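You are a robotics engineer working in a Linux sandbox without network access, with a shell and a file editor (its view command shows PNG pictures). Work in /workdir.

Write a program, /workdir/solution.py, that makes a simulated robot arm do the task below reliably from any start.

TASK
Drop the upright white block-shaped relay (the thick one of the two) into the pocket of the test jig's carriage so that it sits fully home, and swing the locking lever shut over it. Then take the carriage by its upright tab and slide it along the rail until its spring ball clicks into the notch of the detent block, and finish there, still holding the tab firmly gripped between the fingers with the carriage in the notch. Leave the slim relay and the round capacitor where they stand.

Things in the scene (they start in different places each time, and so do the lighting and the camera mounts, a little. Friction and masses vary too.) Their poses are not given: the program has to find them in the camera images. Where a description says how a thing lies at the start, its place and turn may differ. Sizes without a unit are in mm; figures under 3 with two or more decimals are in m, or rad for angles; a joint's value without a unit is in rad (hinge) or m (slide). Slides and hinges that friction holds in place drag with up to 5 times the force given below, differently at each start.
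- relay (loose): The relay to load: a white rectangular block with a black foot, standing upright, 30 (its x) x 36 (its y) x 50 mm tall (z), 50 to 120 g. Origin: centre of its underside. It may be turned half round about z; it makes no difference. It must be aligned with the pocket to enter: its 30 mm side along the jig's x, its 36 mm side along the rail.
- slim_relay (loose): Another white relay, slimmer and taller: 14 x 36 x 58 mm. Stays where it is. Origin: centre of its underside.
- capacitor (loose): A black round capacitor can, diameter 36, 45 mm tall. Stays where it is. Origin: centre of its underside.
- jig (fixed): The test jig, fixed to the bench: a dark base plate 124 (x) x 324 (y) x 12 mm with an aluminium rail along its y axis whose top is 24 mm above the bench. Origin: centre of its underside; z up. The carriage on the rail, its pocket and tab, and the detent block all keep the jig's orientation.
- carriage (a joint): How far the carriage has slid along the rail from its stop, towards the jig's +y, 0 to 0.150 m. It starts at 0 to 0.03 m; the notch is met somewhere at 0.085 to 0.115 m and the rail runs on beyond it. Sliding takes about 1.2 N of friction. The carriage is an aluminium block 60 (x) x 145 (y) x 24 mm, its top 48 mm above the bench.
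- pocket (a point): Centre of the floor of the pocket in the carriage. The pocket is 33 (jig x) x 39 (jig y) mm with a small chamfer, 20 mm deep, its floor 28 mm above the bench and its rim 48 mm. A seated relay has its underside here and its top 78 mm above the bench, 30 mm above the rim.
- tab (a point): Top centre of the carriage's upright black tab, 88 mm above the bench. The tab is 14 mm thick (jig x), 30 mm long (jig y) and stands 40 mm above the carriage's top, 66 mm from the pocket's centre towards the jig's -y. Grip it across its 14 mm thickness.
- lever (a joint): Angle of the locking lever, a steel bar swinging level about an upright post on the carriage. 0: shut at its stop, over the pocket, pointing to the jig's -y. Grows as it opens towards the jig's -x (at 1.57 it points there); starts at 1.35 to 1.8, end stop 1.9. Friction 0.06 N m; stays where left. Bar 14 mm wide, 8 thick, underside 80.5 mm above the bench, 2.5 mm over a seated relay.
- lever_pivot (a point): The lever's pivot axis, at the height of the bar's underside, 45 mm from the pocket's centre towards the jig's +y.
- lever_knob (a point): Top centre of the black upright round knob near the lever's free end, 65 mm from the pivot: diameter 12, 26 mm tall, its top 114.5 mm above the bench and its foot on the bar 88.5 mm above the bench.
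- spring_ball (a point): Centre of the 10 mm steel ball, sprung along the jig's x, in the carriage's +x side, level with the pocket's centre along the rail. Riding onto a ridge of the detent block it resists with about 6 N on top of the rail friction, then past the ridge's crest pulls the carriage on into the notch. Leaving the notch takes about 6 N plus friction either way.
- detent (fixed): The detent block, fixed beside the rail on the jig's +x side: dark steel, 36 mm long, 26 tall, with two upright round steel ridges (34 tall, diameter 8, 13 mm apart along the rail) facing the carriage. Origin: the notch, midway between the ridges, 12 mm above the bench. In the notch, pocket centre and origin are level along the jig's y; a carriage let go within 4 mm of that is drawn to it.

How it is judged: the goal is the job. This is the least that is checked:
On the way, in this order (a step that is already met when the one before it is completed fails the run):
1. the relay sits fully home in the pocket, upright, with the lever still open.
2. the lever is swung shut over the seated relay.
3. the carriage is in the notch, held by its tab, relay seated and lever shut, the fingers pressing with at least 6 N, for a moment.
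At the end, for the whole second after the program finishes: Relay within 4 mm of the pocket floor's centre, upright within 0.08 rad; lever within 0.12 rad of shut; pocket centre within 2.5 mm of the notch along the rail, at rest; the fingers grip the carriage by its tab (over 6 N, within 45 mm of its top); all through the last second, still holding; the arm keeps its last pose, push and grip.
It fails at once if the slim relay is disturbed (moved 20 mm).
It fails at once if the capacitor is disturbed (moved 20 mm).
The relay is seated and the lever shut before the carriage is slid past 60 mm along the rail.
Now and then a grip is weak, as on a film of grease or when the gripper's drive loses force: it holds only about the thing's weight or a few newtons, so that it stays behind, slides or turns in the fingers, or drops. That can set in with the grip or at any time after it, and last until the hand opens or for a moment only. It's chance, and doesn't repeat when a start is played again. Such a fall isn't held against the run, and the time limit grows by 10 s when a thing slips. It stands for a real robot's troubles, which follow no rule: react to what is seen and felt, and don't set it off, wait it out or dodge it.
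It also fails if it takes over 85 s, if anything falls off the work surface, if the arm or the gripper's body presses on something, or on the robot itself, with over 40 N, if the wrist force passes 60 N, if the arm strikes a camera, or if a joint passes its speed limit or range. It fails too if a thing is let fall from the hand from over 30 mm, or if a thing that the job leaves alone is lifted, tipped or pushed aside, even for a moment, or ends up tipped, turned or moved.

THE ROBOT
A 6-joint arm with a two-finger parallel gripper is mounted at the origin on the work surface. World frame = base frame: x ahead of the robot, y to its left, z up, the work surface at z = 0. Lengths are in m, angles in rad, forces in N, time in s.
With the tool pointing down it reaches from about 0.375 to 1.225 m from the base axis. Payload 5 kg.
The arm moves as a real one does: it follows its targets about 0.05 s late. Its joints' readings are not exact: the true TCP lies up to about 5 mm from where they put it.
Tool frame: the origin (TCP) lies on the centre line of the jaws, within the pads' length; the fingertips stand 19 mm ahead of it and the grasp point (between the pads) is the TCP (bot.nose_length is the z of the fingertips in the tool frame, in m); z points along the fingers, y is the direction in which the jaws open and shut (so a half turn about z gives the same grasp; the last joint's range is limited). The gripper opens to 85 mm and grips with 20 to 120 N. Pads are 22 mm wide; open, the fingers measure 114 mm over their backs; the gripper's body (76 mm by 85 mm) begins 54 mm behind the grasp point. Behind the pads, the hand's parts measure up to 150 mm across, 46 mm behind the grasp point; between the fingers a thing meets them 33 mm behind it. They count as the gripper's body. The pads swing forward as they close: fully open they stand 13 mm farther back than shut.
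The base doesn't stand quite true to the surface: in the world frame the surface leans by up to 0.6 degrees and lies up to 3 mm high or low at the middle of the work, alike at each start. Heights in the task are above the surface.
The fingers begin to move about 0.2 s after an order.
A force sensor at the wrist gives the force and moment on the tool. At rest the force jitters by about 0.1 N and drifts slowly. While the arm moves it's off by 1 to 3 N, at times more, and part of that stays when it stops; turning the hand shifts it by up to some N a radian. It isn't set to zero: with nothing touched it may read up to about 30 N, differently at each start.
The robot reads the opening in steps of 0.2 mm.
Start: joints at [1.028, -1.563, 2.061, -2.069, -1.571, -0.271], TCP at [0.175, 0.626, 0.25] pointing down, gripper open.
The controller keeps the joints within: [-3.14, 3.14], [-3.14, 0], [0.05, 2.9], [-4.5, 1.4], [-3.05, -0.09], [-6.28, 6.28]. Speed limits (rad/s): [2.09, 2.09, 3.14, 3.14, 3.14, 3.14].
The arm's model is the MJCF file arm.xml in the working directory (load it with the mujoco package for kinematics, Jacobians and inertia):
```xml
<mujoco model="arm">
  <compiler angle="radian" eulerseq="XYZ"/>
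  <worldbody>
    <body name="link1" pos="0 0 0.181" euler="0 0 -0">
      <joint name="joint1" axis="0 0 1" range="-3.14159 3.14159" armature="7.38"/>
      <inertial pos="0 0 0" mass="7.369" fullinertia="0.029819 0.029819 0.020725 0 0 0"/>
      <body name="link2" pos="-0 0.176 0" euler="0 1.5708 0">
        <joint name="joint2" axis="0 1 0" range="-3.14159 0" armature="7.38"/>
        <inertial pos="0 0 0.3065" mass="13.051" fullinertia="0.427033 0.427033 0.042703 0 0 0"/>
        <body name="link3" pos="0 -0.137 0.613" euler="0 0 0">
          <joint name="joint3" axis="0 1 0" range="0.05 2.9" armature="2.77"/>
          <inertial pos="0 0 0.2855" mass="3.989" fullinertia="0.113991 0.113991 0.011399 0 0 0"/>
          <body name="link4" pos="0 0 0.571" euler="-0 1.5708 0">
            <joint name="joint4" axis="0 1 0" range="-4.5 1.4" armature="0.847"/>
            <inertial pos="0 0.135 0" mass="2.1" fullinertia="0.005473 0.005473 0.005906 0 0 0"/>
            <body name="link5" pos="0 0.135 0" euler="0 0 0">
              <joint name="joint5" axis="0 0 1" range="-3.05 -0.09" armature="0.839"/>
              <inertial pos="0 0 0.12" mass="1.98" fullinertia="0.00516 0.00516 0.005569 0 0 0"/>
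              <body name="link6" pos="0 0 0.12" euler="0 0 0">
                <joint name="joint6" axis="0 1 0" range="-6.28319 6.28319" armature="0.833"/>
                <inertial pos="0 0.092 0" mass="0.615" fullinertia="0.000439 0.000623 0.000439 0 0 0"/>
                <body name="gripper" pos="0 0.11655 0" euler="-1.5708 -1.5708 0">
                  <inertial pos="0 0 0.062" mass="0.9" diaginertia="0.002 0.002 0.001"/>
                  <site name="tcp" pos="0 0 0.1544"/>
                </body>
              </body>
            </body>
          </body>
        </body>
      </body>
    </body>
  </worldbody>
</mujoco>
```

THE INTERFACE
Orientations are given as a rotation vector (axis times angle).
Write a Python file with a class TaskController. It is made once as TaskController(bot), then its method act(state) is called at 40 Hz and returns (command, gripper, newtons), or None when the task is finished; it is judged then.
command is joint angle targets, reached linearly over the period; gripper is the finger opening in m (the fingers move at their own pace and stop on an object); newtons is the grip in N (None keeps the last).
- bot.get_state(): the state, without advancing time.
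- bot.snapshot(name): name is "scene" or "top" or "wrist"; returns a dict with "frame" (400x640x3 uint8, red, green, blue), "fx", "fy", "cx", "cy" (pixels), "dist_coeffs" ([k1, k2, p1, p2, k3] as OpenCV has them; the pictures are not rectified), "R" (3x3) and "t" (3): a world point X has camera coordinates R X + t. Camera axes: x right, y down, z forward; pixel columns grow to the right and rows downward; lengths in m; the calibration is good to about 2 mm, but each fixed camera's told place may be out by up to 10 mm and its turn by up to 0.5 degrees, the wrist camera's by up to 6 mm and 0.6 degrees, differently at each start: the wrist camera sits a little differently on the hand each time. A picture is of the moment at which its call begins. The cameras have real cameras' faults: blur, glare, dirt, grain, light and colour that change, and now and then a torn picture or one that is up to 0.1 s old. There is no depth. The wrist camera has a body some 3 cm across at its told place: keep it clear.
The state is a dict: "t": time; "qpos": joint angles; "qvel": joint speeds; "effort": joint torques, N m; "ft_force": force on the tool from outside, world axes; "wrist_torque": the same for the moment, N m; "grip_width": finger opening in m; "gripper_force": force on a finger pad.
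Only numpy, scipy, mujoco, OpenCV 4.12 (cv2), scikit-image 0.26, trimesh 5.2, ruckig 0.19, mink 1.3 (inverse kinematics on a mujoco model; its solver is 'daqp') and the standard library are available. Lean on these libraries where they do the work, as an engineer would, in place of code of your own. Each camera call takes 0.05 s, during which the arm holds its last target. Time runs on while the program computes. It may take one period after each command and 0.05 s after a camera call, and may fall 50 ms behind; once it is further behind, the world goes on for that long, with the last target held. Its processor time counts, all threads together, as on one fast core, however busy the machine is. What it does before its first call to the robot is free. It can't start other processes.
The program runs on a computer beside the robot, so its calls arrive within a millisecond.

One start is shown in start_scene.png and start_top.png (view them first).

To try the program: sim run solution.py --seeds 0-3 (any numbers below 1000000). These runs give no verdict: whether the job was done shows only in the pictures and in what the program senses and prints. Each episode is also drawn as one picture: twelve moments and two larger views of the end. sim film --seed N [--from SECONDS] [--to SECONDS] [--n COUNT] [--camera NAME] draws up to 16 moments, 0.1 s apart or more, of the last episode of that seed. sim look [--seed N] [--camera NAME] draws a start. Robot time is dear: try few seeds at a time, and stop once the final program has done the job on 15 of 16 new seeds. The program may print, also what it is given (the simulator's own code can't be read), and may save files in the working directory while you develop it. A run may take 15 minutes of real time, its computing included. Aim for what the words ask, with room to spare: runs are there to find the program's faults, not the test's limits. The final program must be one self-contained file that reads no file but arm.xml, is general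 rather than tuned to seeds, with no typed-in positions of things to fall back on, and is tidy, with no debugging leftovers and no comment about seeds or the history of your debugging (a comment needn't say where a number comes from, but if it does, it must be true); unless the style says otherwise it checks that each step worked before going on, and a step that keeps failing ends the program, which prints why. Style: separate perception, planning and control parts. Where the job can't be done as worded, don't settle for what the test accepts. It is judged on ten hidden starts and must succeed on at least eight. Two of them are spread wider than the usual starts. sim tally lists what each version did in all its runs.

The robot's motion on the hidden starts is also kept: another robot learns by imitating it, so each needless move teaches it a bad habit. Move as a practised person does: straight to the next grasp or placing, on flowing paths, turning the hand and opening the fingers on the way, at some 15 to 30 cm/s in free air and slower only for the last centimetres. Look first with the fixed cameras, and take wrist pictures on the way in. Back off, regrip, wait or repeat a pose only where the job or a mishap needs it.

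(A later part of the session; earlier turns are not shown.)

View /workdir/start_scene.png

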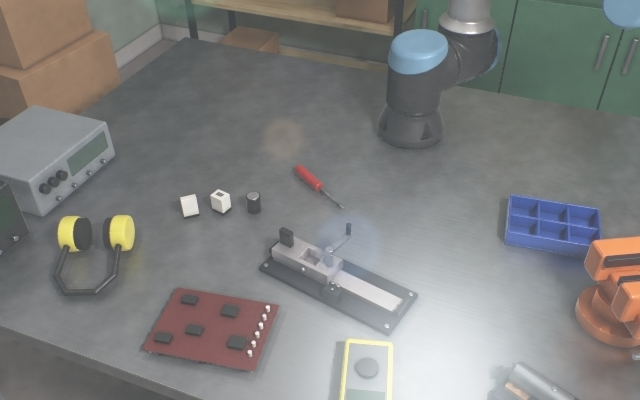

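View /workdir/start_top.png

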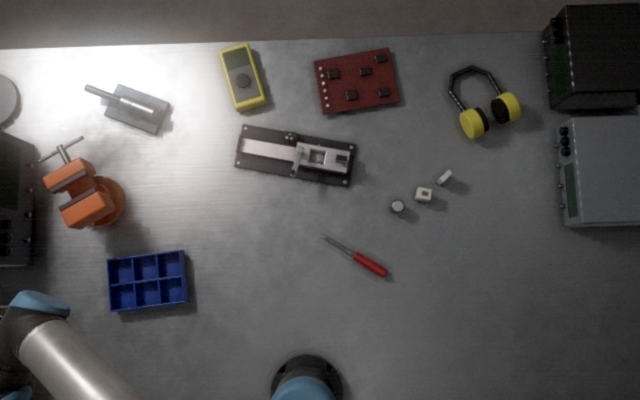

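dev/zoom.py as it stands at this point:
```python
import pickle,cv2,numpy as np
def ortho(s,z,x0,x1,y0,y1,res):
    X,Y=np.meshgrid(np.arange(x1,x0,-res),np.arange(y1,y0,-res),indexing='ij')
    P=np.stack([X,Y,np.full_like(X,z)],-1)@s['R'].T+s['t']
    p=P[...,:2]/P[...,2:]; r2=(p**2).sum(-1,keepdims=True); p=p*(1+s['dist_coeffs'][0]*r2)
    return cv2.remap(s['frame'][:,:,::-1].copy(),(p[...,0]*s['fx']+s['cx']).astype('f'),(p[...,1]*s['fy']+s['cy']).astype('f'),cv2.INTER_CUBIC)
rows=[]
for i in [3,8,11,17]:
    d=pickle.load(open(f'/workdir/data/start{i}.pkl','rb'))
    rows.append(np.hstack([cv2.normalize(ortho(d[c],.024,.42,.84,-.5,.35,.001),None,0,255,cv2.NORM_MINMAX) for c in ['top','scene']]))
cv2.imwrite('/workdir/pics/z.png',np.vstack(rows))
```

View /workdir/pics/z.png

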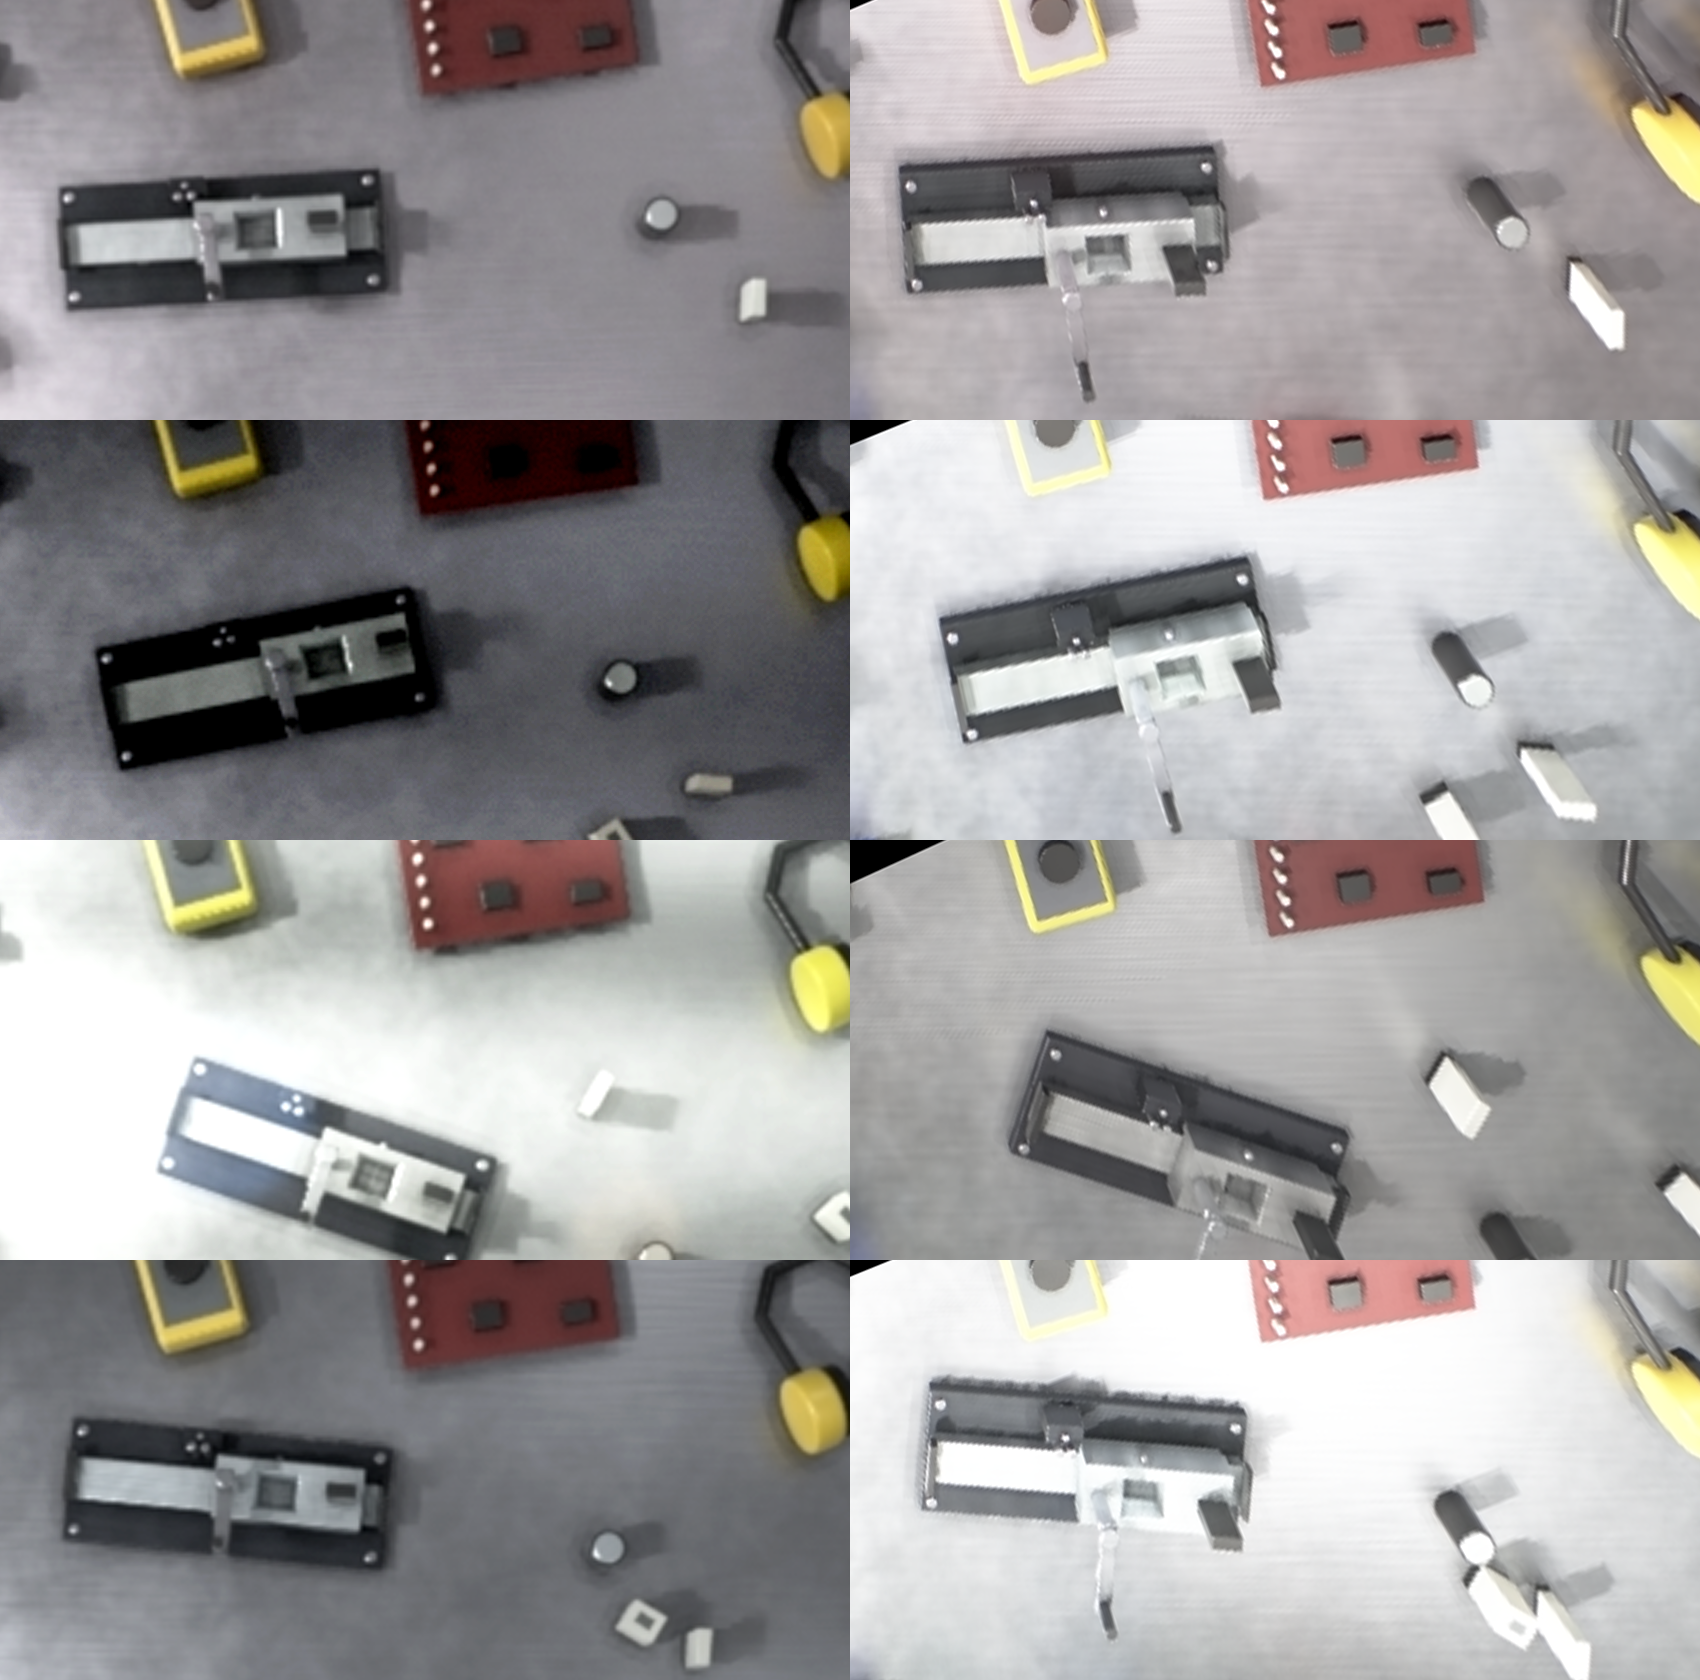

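```bash
cd /workdir; cat > dev/survey.py <<'E'
import pickle, numpy as np, mujoco
from scipy.spatial.transform import Rotation as Rot
m=mujoco.MjModel.from_xml_path('arm.xml'); d=mujoco.MjData(m)
def fk(q):
    d.qpos[:]=q; mujoco.mj_kinematics(m,d); mujoco.mj_comPos(m,d)
    return d.site_xpos[0].copy(), d.site_xmat[0].reshape(3,3).copy()
def ik(p,R,q):
    q=q.copy(); J=np.zeros((6,6))
    for _ in range(30):
        p0,R0=fk(q); e=np.r_[p-p0,Rot.from_matrix(R@R0.T).as_rotvec()]
        if abs(e).max()<1e-6: break
        mujoco.mj_jacSite(m,d,J[:3],J[3:],0); q+=np.linalg.solve(J,e)
    return q
class TaskController:
    def __init__(s,bot): s.bot=bot; s.g=s.run(); s.log=[]; s.shots=[]
    def act(s,st):
        s.st=st; s.log.append((st,getattr(s,'q',None))); return next(s.g,None)
    def go(s,p,yaw,w,T):
        p0,y0=s.p,s.yaw; p=np.array(p); n=int(T*40)
        for i in range(1,n+1):
            u=i/n; u=u**3*(10-15*u+6*u*u)
            s.q=ik(p0+(p-p0)*u,Rot.from_euler('z',y0+(yaw-y0)*u).as_matrix()@s.R0,s.q)
            yield s.q,w,40
        s.p,s.yaw=p,yaw
        for i in range(8): yield s.q,w,40
        st=s.bot.get_state(); s.shots.append((st,s.bot.snapshot('wrist')))
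    def run(s):
        s.q=s.st['qpos'].copy(); s.p,R=fk(s.q); print(R)
        c=s.bot.snapshot('wrist'); print('cam in tool',R.T@(-c['R'].T@c['t']-s.p), c['R']@R)
        off=-c['R'].T@c['t']-s.p; s.yaw=np.arctan2(off[1],off[0]); s.R0=Rot.from_euler('z',-s.yaw).as_matrix()@R
        h=np.pi/2
        yield from s.go([.6,.13,.25],h,.085,2.5)
        yield from s.go([.6,.15,.16],h,.06,1)
        yield from s.go([.61,.07,.15],h,.045,1)
        yield from s.go([.61,.02,.15],h,.03,1)
        yield from s.go([.56,.13,.15],0,.014,1.5)
        yield from s.go([.62,.13,.15],0,.0,1)
        yield from s.go([.62,.09,.16],-h,.05,1.5)
        yield from s.go([.40,-.30,.16],0,.05,2)
        yield from s.go([.38,-.29,.11],0.6,.05,1)
        pickle.dump((s.shots,s.log),open('/workdir/data/survey.pkl','wb'))
E
python - <<'E'
import pickle,numpy as np
s=pickle.load(open('/workdir/data/start3.pkl','rb'))['top']
r=s['R'].T@np.array([(397-s['cx'])/s['fx'],(259-s['cy'])/s['fy'],1]); c=-s['R'].T@s['t']; print(c+r*(.05-c[2])/r[2])
E
```

```text
[ 0.34972828 -0.25461207  0.05      ]
```

```bash
cd /workdir; sed -i 's/\[.40,-.30,.16\]/[.37,-.25,.16]/; s/\[.38,-.29,.11\]/[.35,-.255,.11]/' dev/survey.py; sim run dev/survey.py --seeds 3; python - <<'E'
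import pickle,cv2,numpy as np
sh,log=pickle.load(open('/workdir/data/survey.pkl','rb'))
ims=[s['frame'][:,:,::-1] for _,s in sh]
cv2.imwrite('/workdir/pics/z.png',np.vstack([np.hstack(ims[r*3:r*3+3]) for r in range(3)]))
for st,_ in sh: print(st['t'],st['grip_width'],st['ft_force'])
E
```

View /workdir/pics/z.png

```text
seed 3: ran (16.1 s)
  peaks (forces smoothed over 0.04 s; joint_speed as a share of its limit): {'wrist_N': 1.0, 'joint_speed': 0.73}
  printed:
    [[ 2.68448114e-01  9.63294145e-01  2.75896092e-05]
     [ 9.63294140e-01 -2.68448115e-01  9.13734911e-05]
     [ 9.54259276e-05  2.04786751e-06 -9.99999995e-01]]
    cam in tool [ 0.07789148 -0.00075211 -0.12369541] [[ 5.42569195e-04  9.99999852e-01  5.00423509e-05]
     [-9.52215287e-01  5.31927055e-04 -3.05427182e-01]
     [-3.05427163e-01  1.18064289e-04  9.52215435e-01]]
seed 3 drawn, picture: /workdir/pics/film_21_3.png
1 run
2.75 0.08505 [ 3.45695195  0.08908357 -0.03011122]
4.0 0.05994 [3.74601944 0.16017006 0.28430518]
5.25 0.045036 [3.72682141 0.09628578 0.00414643]
6.5 0.02997 [3.78212715 0.22707298 0.16581357]
8.25 0.013932 [ 4.16602327 -1.14450455  0.01531188]
9.5 0.0 [ 3.97159887 -1.2703575   0.20516438]
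11.25 0.050058000000000005 [ 2.78738715 -1.40899089  0.07957045]
13.5 0.050058000000000005 [ 4.16646231 -1.11030332 -0.05997203]
14.75 0.050058000000000005 [ 4.10078148 -0.4809443  -0.02372587]
```

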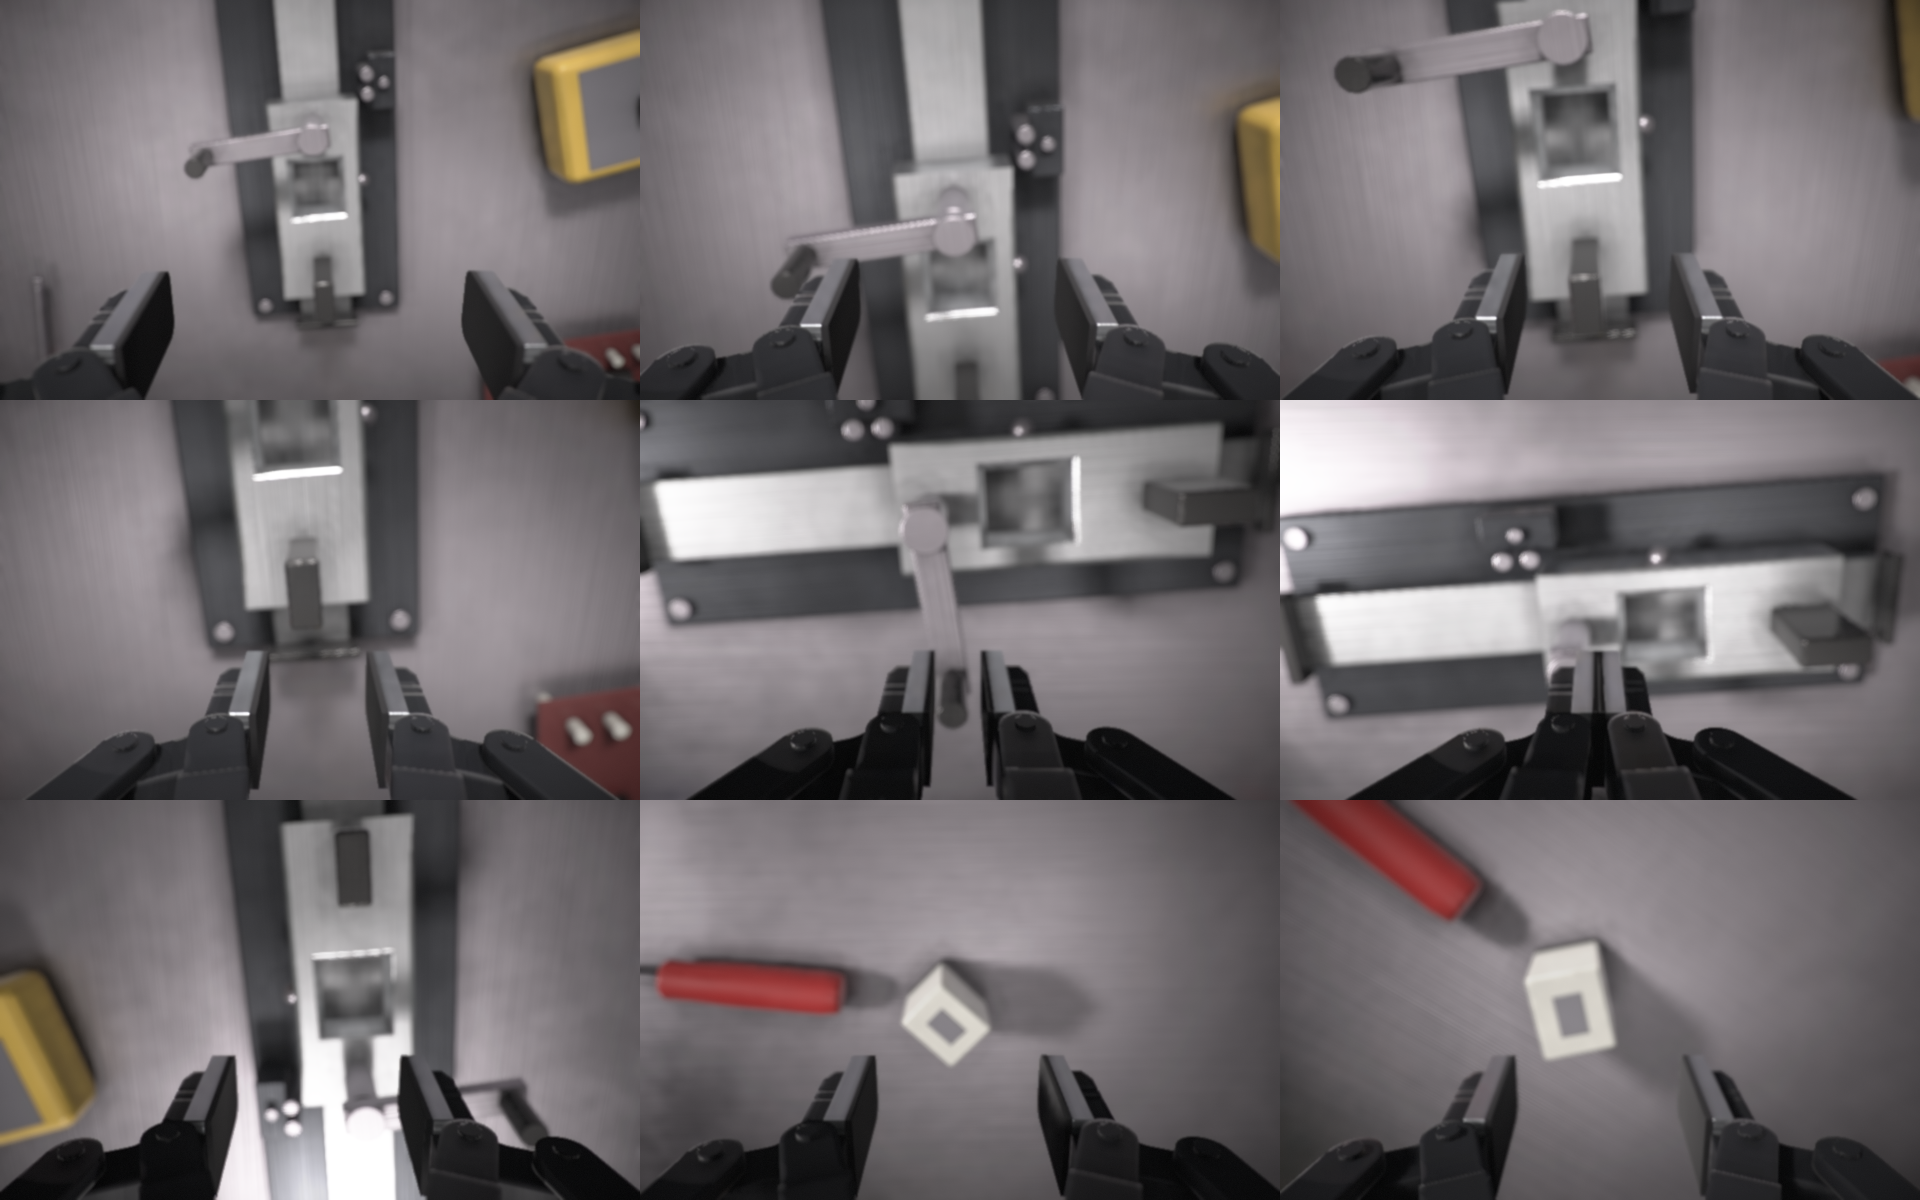

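```bash
cd /workdir; python - <<'E'
import pickle,cv2,numpy as np
sh,log=pickle.load(open('/workdir/data/survey.pkl','rb'))
ims=[cv2.resize(sh[i][1]['frame'][:,:,::-1],None,fx=1.5,fy=1.5,interpolation=cv2.INTER_CUBIC) for i in [2,4,5,8]]
cv2.imwrite('/workdir/pics/z.png',np.vstack([np.hstack(ims[r*2:r*2+2]) for r in range(2)]))
ims=[]
for i in range(12):
    im=pickle.load(open(f'/workdir/data/start{i}.pkl','rb'))['wrist']['frame'][:,:,::-1]
    ims.append(im)
cv2.imwrite('/workdir/pics/z2.png',np.vstack([np.hstack(ims[r*3:r*3+3]) for r in range(4)]))
# lag
t=np.array([s['t'] for s,q in log[1:]]); Q=np.array([s['qpos'] for s,q in log[1:]]); C=np.array([q for s,q in log[1:]])
F=np.array([s['ft_force'] for s,q in log[1:]])
for i in range(0,120,4): print(t[i],np.round(C[i]-Q[i],4),np.round(log[i+1][0]['qvel'][0],3),np.round(F[i],2))
E
```

View /workdir/pics/z.png

View /workdir/pics/z2.png

```text
0.075 [ 0. -0. -0.  0.  0. -0.] 0.001 [ 3.98 -0.16  0.12]
0.175 [-0.0007 -0.0004  0.0005  0.     -0.     -0.0009] -0.012 [3.6  0.28 0.33]
0.275 [-0.0029 -0.0018  0.0018 -0.     -0.     -0.0036] -0.053 [ 3.03  0.83 -0.13]
0.375 [-0.0061 -0.0037  0.0036  0.     -0.     -0.0075] -0.119 [ 3.26  0.5  -0.5 ]
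0.475 [-0.01   -0.0058  0.0057  0.0001 -0.0001 -0.0123] -0.202 [ 3.1  -0.62  0.38]
0.575 [-0.0145 -0.0081  0.0077  0.0002 -0.0001 -0.0178] -0.301 [2.35 1.37 1.33]
0.675 [-0.0194 -0.01    0.0095  0.0006 -0.     -0.0237] -0.407 [3.06 1.6  0.24]
0.775 [-0.0245 -0.0115  0.0105  0.0009 -0.0001 -0.0299] -0.521 [ 2.62  0.19 -0.93]
0.875 [-0.0296 -0.0122  0.0108  0.0014 -0.     -0.0359] -0.632 [4.39 1.98 0.16]
0.975 [-0.0343 -0.0119  0.0102  0.0018 -0.     -0.0414] -0.739 [ 3.72  1.31 -0.73]
1.075 [-0.0382 -0.0105  0.0087  0.0019 -0.     -0.046 ] -0.827 [ 3.42  0.79 -1.31]
1.175 [-0.0408 -0.008   0.0064  0.0016 -0.     -0.0492] -0.895 [4.1  0.54 0.5 ]
1.275 [-0.0419 -0.0046  0.0038  0.0011 -0.     -0.0505] -0.927 [ 3.17  0.28 -0.16]
1.375 [-0.0411 -0.0007  0.0007  0.0003  0.     -0.0499] -0.92 [ 2.85 -0.42  1.87]
1.475 [-0.0387  0.003  -0.0022 -0.0007 -0.     -0.0473] -0.869 [5.58 0.12 0.27]
1.575 [-0.0349  0.0061 -0.0047 -0.0013  0.     -0.0432] -0.79 [ 3.4  -1.27  0.85]
1.675 [-0.0303  0.0083 -0.0065 -0.0016  0.     -0.038 ] -0.695 [ 5.3  -0.95  0.97]
1.775 [-0.0254  0.0093 -0.0076 -0.0016  0.     -0.0324] -0.587 [ 4.83 -0.57  0.76]
1.875 [-0.0205  0.0093 -0.0078 -0.0014  0.     -0.0266] -0.477 [ 4.87 -1.7  -1.09]
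1.975 [-0.0158  0.0083 -0.0073 -0.001   0.0001 -0.0209] -0.372 [ 4.62 -1.46  0.68]
2.075 [-0.0116  0.0068 -0.0061 -0.0007  0.0001 -0.0156] -0.278 [ 3.22 -0.2   0.5 ]
2.175 [-0.0078  0.005  -0.0045 -0.0004  0.     -0.0108] -0.193 [ 3.96 -0.08 -0.55]
2.275 [-0.0047  0.0031 -0.0029 -0.0002  0.     -0.0066] -0.118 [ 5.12 -0.11 -0.07]
2.375 [-0.0022  0.0015 -0.0014 -0.0001  0.     -0.0032] -0.062 [ 4.13 -0.27  0.33]
2.475 [-0.0005  0.0003 -0.0003 -0.      0.     -0.0009] -0.02 [ 4.16 -0.35  0.12]
2.575 [ 0.0001 -0.0001  0.0001  0.      0.     -0.    ] -0.0 [ 3.69 -0.04  0.18]
2.675 [ 0.0001 -0.      0.     -0.      0.     -0.    ] -0.003 [3.77 0.08 0.11]
2.825 [ 0.  0.  0. -0.  0.  0.] 0.003 [3.67 0.1  0.05]
2.925 [ 0.0003  0.001   0.0011 -0.0019  0.      0.0003] 0.005 [ 3.63 -0.21  0.4 ]
3.025 [ 0.0011  0.0032  0.0034 -0.0061  0.      0.0012] 0.026 [ 3.61 -0.61  1.02]
```

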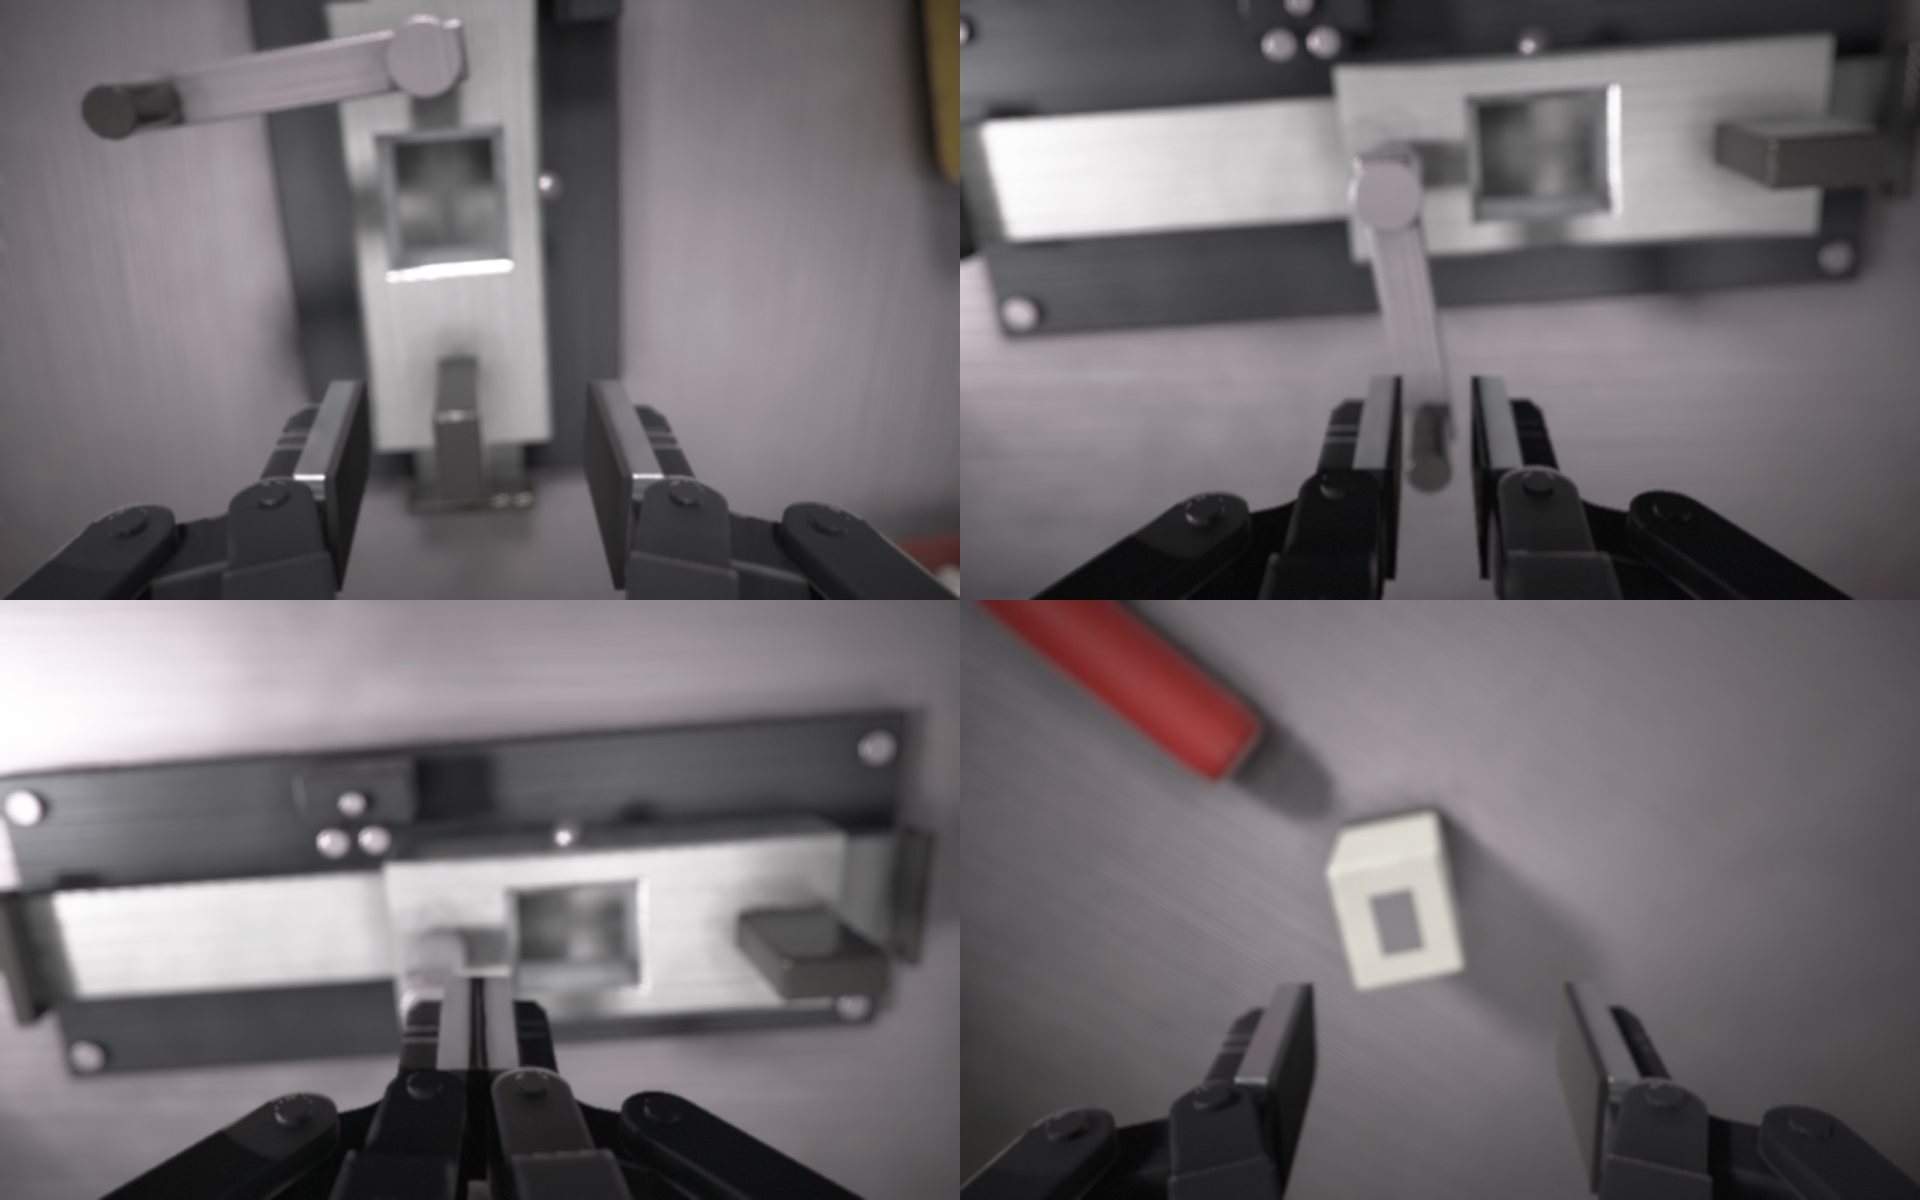

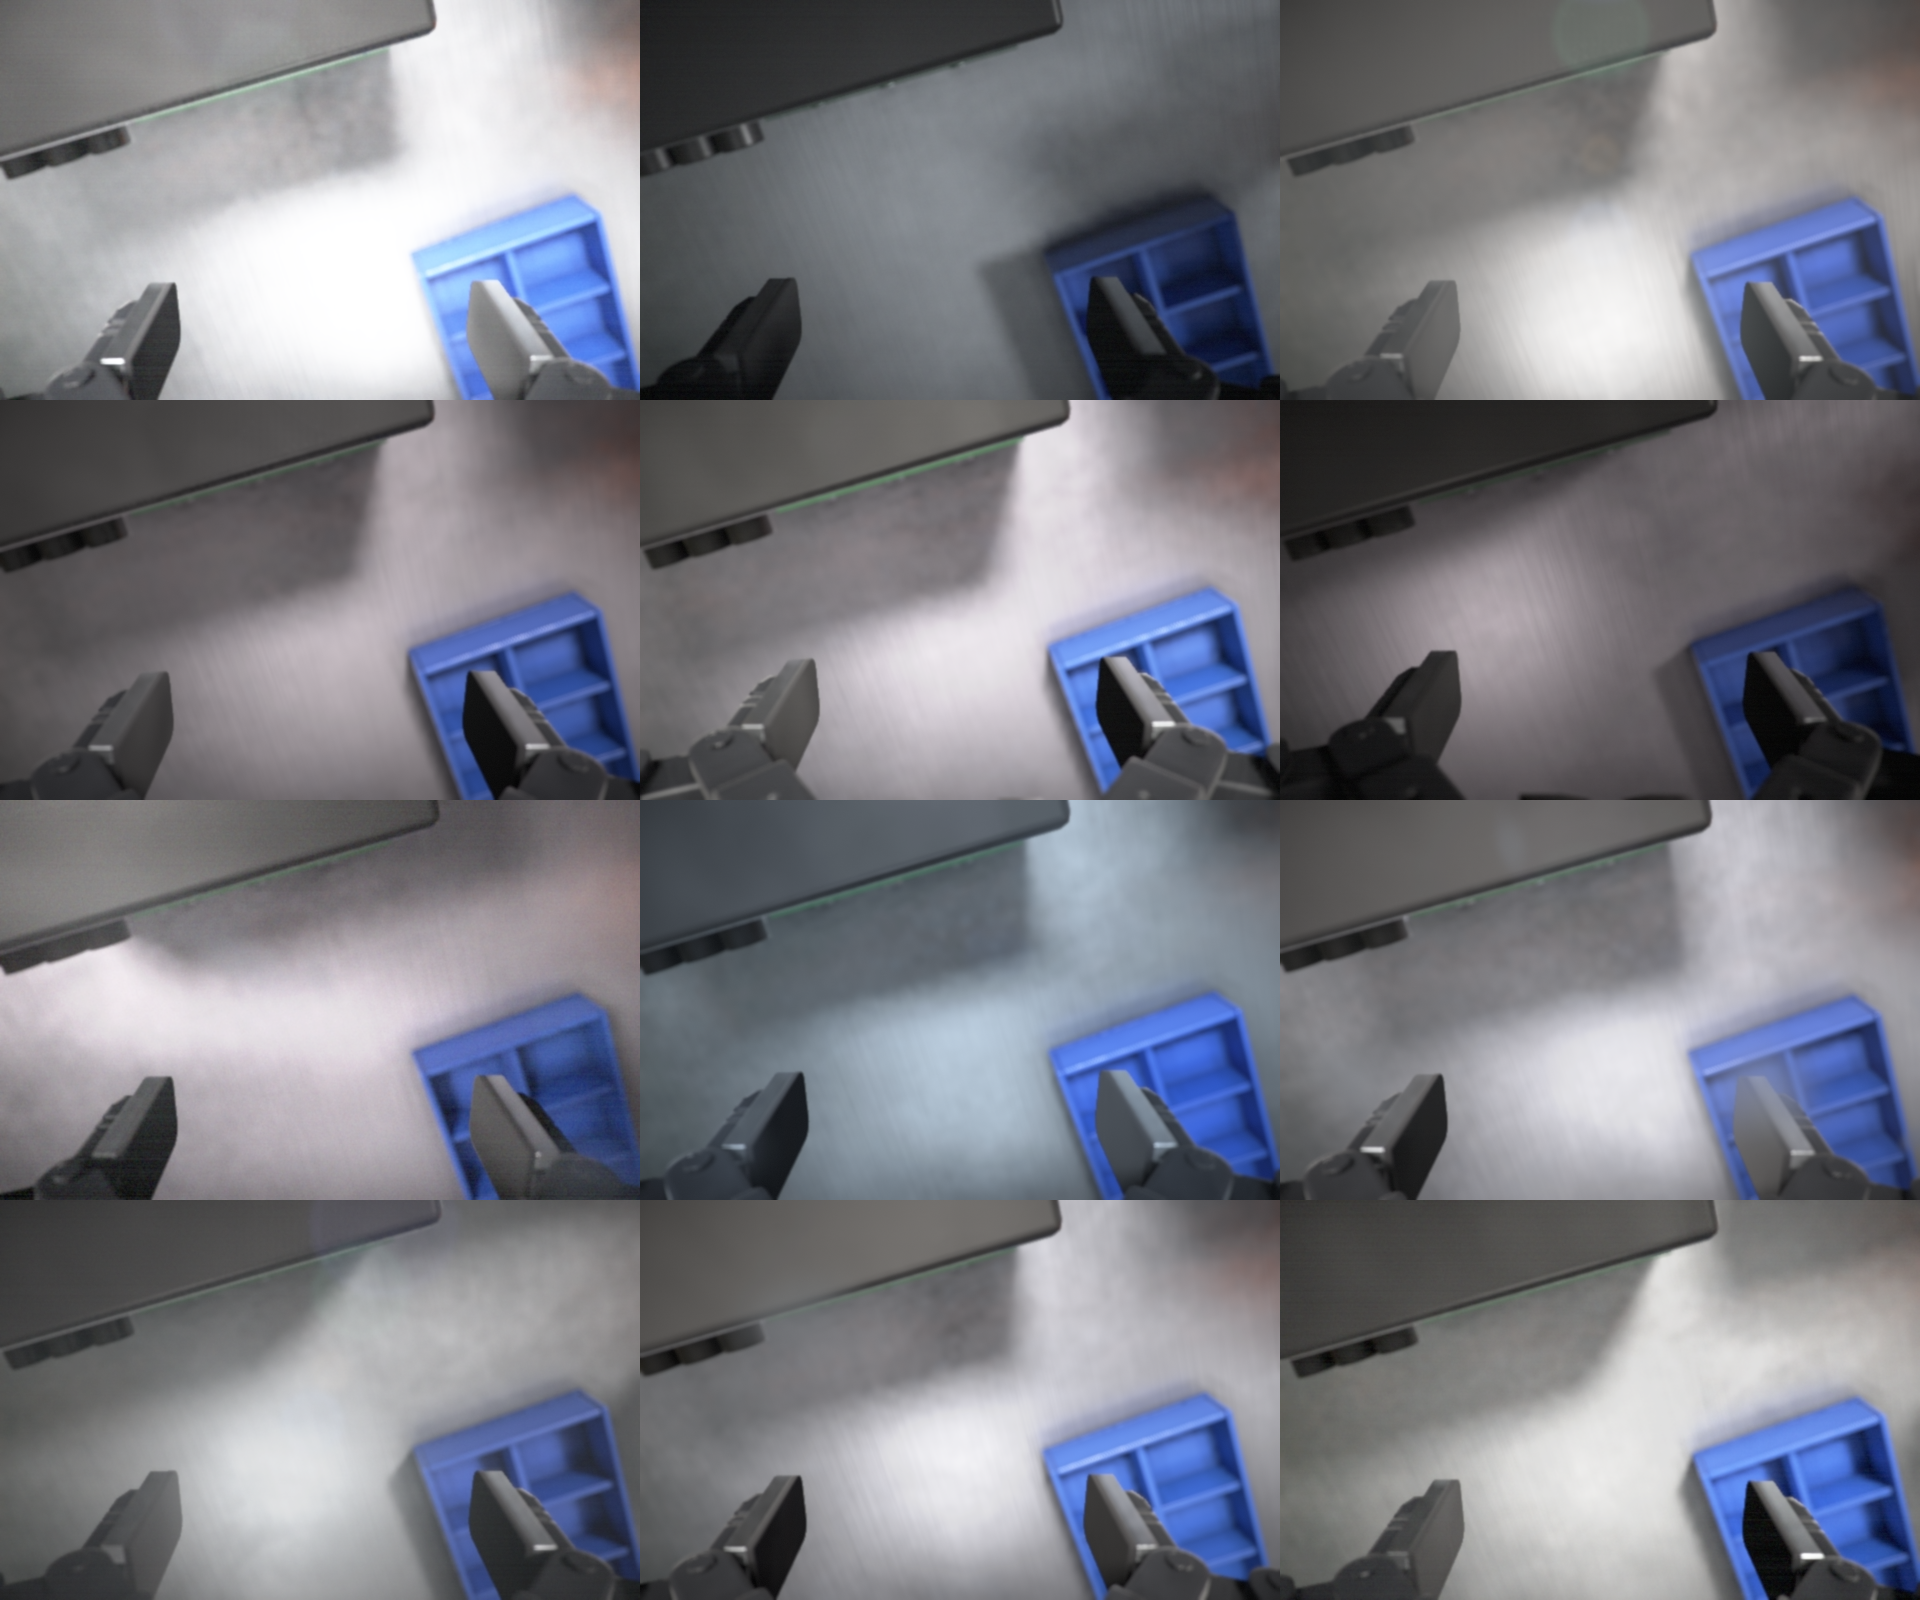

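```bash
cd /workdir; cat > dev/percep.py <<'E'
import cv2
import numpy as np

cv2.setNumThreads(1)
MM = 1e-3


def pose(position=(0, 0, 0), rotvec=(0, 0, 0)):
    T = np.eye(4)
    T[:3, :3] = cv2.Rodrigues(np.array(rotvec, float))[0]
    T[:3, 3] = position
    return T


def level_pose(x, y, z=0.0, yaw=0.0):
    c, s = np.cos(yaw), np.sin(yaw)
    return np.array([[c, -s, 0, x], [s, c, 0, y], [0, 0, 1, z], [0, 0, 0, 1.0]])


def inverse(T):
    out = np.eye(4)
    out[:3, :3] = T[:3, :3].T
    out[:3, 3] = -T[:3, :3].T @ T[:3, 3]
    return out


def apply(T, points):
    return np.asarray(points) @ T[:3, :3].T + T[:3, 3]


class Solid:
    """An upright prism, in mm in its body's frame."""

    def __init__(self, outline, z, tone=None, top_only=False, error=1.0):
        outline = np.asarray(outline, float)
        self.corners = MM * np.array([[*p, h] for h in z[::-1] for p in outline])
        self.low, self.high = self.corners.min(0), self.corners.max(0)
        if top_only or z[0] == z[1]:
            self.corners = self.corners[:len(outline)]
        self.tone, self.error = tone, error


def box(x, y, z, **look):
    return Solid([(x[0], y[0]), (x[1], y[0]), (x[1], y[1]), (x[0], y[1])], z, **look)


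def rod(x, y, radius, z, **look):
    a = np.linspace(0, 2 * np.pi, 16, endpoint=False)
    return Solid(np.c_[x + radius * np.cos(a), y + radius * np.sin(a)], z, **look)
E
cat > dev/tri.py <<'E'
# bundle adjustment on hand-picked points
import pickle,cv2,numpy as np,sys
sys.path.insert(0,'dev')
from percep import *
from survey import fk
from scipy.optimize import least_squares
sh,log=pickle.load(open('data/survey.pkl','rb'))
obs={0:dict(c1=(268,102),c2=(358,97),c3=(365,294),c4=(286,299),r1=(366,73),r2=(367,93),sc=(383,82),ball=(363,179),s3=(386,298),s4=(265,305),knob=(195,167),cap=(313,139)),
1:dict(c1=(254,174),c2=(374,167),r1=(385,133),r2=(386,159),sc=(408,144),ball=(379,263),knob=(146,282),cap=(314,234)),
2:dict(c3=(367,294),c4=(251,301),ball=(366,123),knob=(73,74),cap=(282,38)),
3:dict(c3=(369,202),c4=(246,209),s3=(400,220),s4=(224,232),ball=(367,12)),
4:dict(c2=(249,45),c3=(582,23),c4=(571,153),c1=(262,174),r1=(213,30),r2=(242,28),ball=(379,31),s1=(40,209),s4=(583,171),knob=(313,313),cap=(283,130)),
5:dict(c2=(257,176),c3=(563,156),r1=(222,162),r2=(249,160),sc=(235,135),ball=(377,158),s2=(16,138),s3=(585,98),s1=(58,304),s4=(568,270)),
6:dict(c3=(282,23),c4=(414,14),r1=(292,329),r2=(291,309),sc=(271,315),ball=(292,199),cap=(366,321))}
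pts=dict(c1=(-30,27,48),c2=(30,27,48),c3=(30,-118,48),c4=(-30,-118,48),r1=(38,49,46),r2=(38,36,46),sc=(50,43,38),ball=(31,-33,38),s1=(-50,150,14),s2=(50,150,14),s3=(50,-150,14),s4=(-50,-150,14),knob=(-65,5,114.5),cap=(0,12,92))
names=list(pts)
def res(x):
    J=pose(x[:3],x[3:6]); P=dict(zip(names,x[12:].reshape(-1,3))); r=[]
    for i,o in obs.items():
        s=sh[i][1]; C=np.eye(4); C[:3,:3]=s['R']; C[:3,3]=s['t']; C=pose(x[6:9],x[9:12])@C
        for k,u in o.items():
            p=apply(C@J,P[k]*MM); r+=list(p[:2]/p[2]*s['fx']+[s['cx'],s['cy']]-u)
    for k in ['c1','c2','c3','c4']: r+=[(P[k][0]-pts[k][0])*3,(P[k][2]-48)*10]
    r+=[(P['c1'][1]-P['c2'][1])*3,(P['c3'][1]-P['c4'][1])*3,(P['c2'][1]-P['c3'][1]-145)*3,sum(P[k][1] for k in ['s1','s2','s3','s4'])]
    r+=list(x[6:9]/.004)+list(x[9:12]/.006)+list((x[12:]-x0[12:])/20)
    return np.array(r)
x0=np.r_[.6,.125,0,0,0,.046,np.zeros(6),np.array([pts[k] for k in names]).ravel()]
o=least_squares(res,x0,loss='soft_l1',x_scale='jac'); x=o.x
np.set_printoptions(precision=4,suppress=True); print(x[:12],np.std(o.fun))
for k,p in zip(names,x[12:].reshape(-1,3)): print(k,p.round(1))
pickle.dump(x,open('data/ba.pkl','wb'))
J=pose(x[:3],x[3:6]); rows=[]
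for i,z in [(2,48),(4,48),(5,48),(5,24),(5,12),(4,88.5)]:
    s=sh[i][1]; C=np.eye(4); C[:3,:3]=s['R']; C[:3,3]=s['t']; C=pose(x[6:9],x[9:12])@C
    X,Y=np.meshgrid(np.arange(80,-80,-1/3),np.arange(170,-170,-1/3),indexing='ij')
    p=apply(C@J,np.stack([X,Y,0*X+z],-1)*MM); u=(p[...,:2]/p[...,2:]*s['fx']+[s['cx'],s['cy']]).astype('f')
    im=cv2.remap(s['frame'][:,:,::-1].copy(),u,None,cv2.INTER_CUBIC)
    for a in range(0,480,30):
        for b in range(0,1020,30): im[a,b]=(0,255,0)
    cv2.drawMarker(im,(510,240),(0,0,255)); rows.append(im)
cv2.imwrite('pics/z.png',np.vstack([np.hstack(rows[r*2:r*2+2]) for r in range(3)]))
E
python dev/tri.py
```

View /workdir/pics/z.png

```text
[ 0.5992  0.1351  0.0029  0.0063  0.0039  0.0483  0.0005 -0.0009 -0.0003
 -0.0049 -0.0051 -0.0051] 0.581982960478088
c1 [-29.6  22.5  48. ]
c2 [29.7 22.4 48. ]
c3 [  29.8 -122.8   48. ]
c4 [ -29.8 -123.    48. ]
r1 [36.4 38.2 45.2]
r2 [36.5 25.3 45.8]
sc [48.1 31.3 41.6]
ball [ 32.2 -35.6  39.6]
s1 [-52.  150.9  13.7]
s2 [ 49.7 146.7  21.6]
s3 [  50.5 -148.7   13.7]
s4 [ -49.5 -148.8   14. ]
knob [-66.2   0.9 111.1]
cap [-0.8  7.2 89.3]
```

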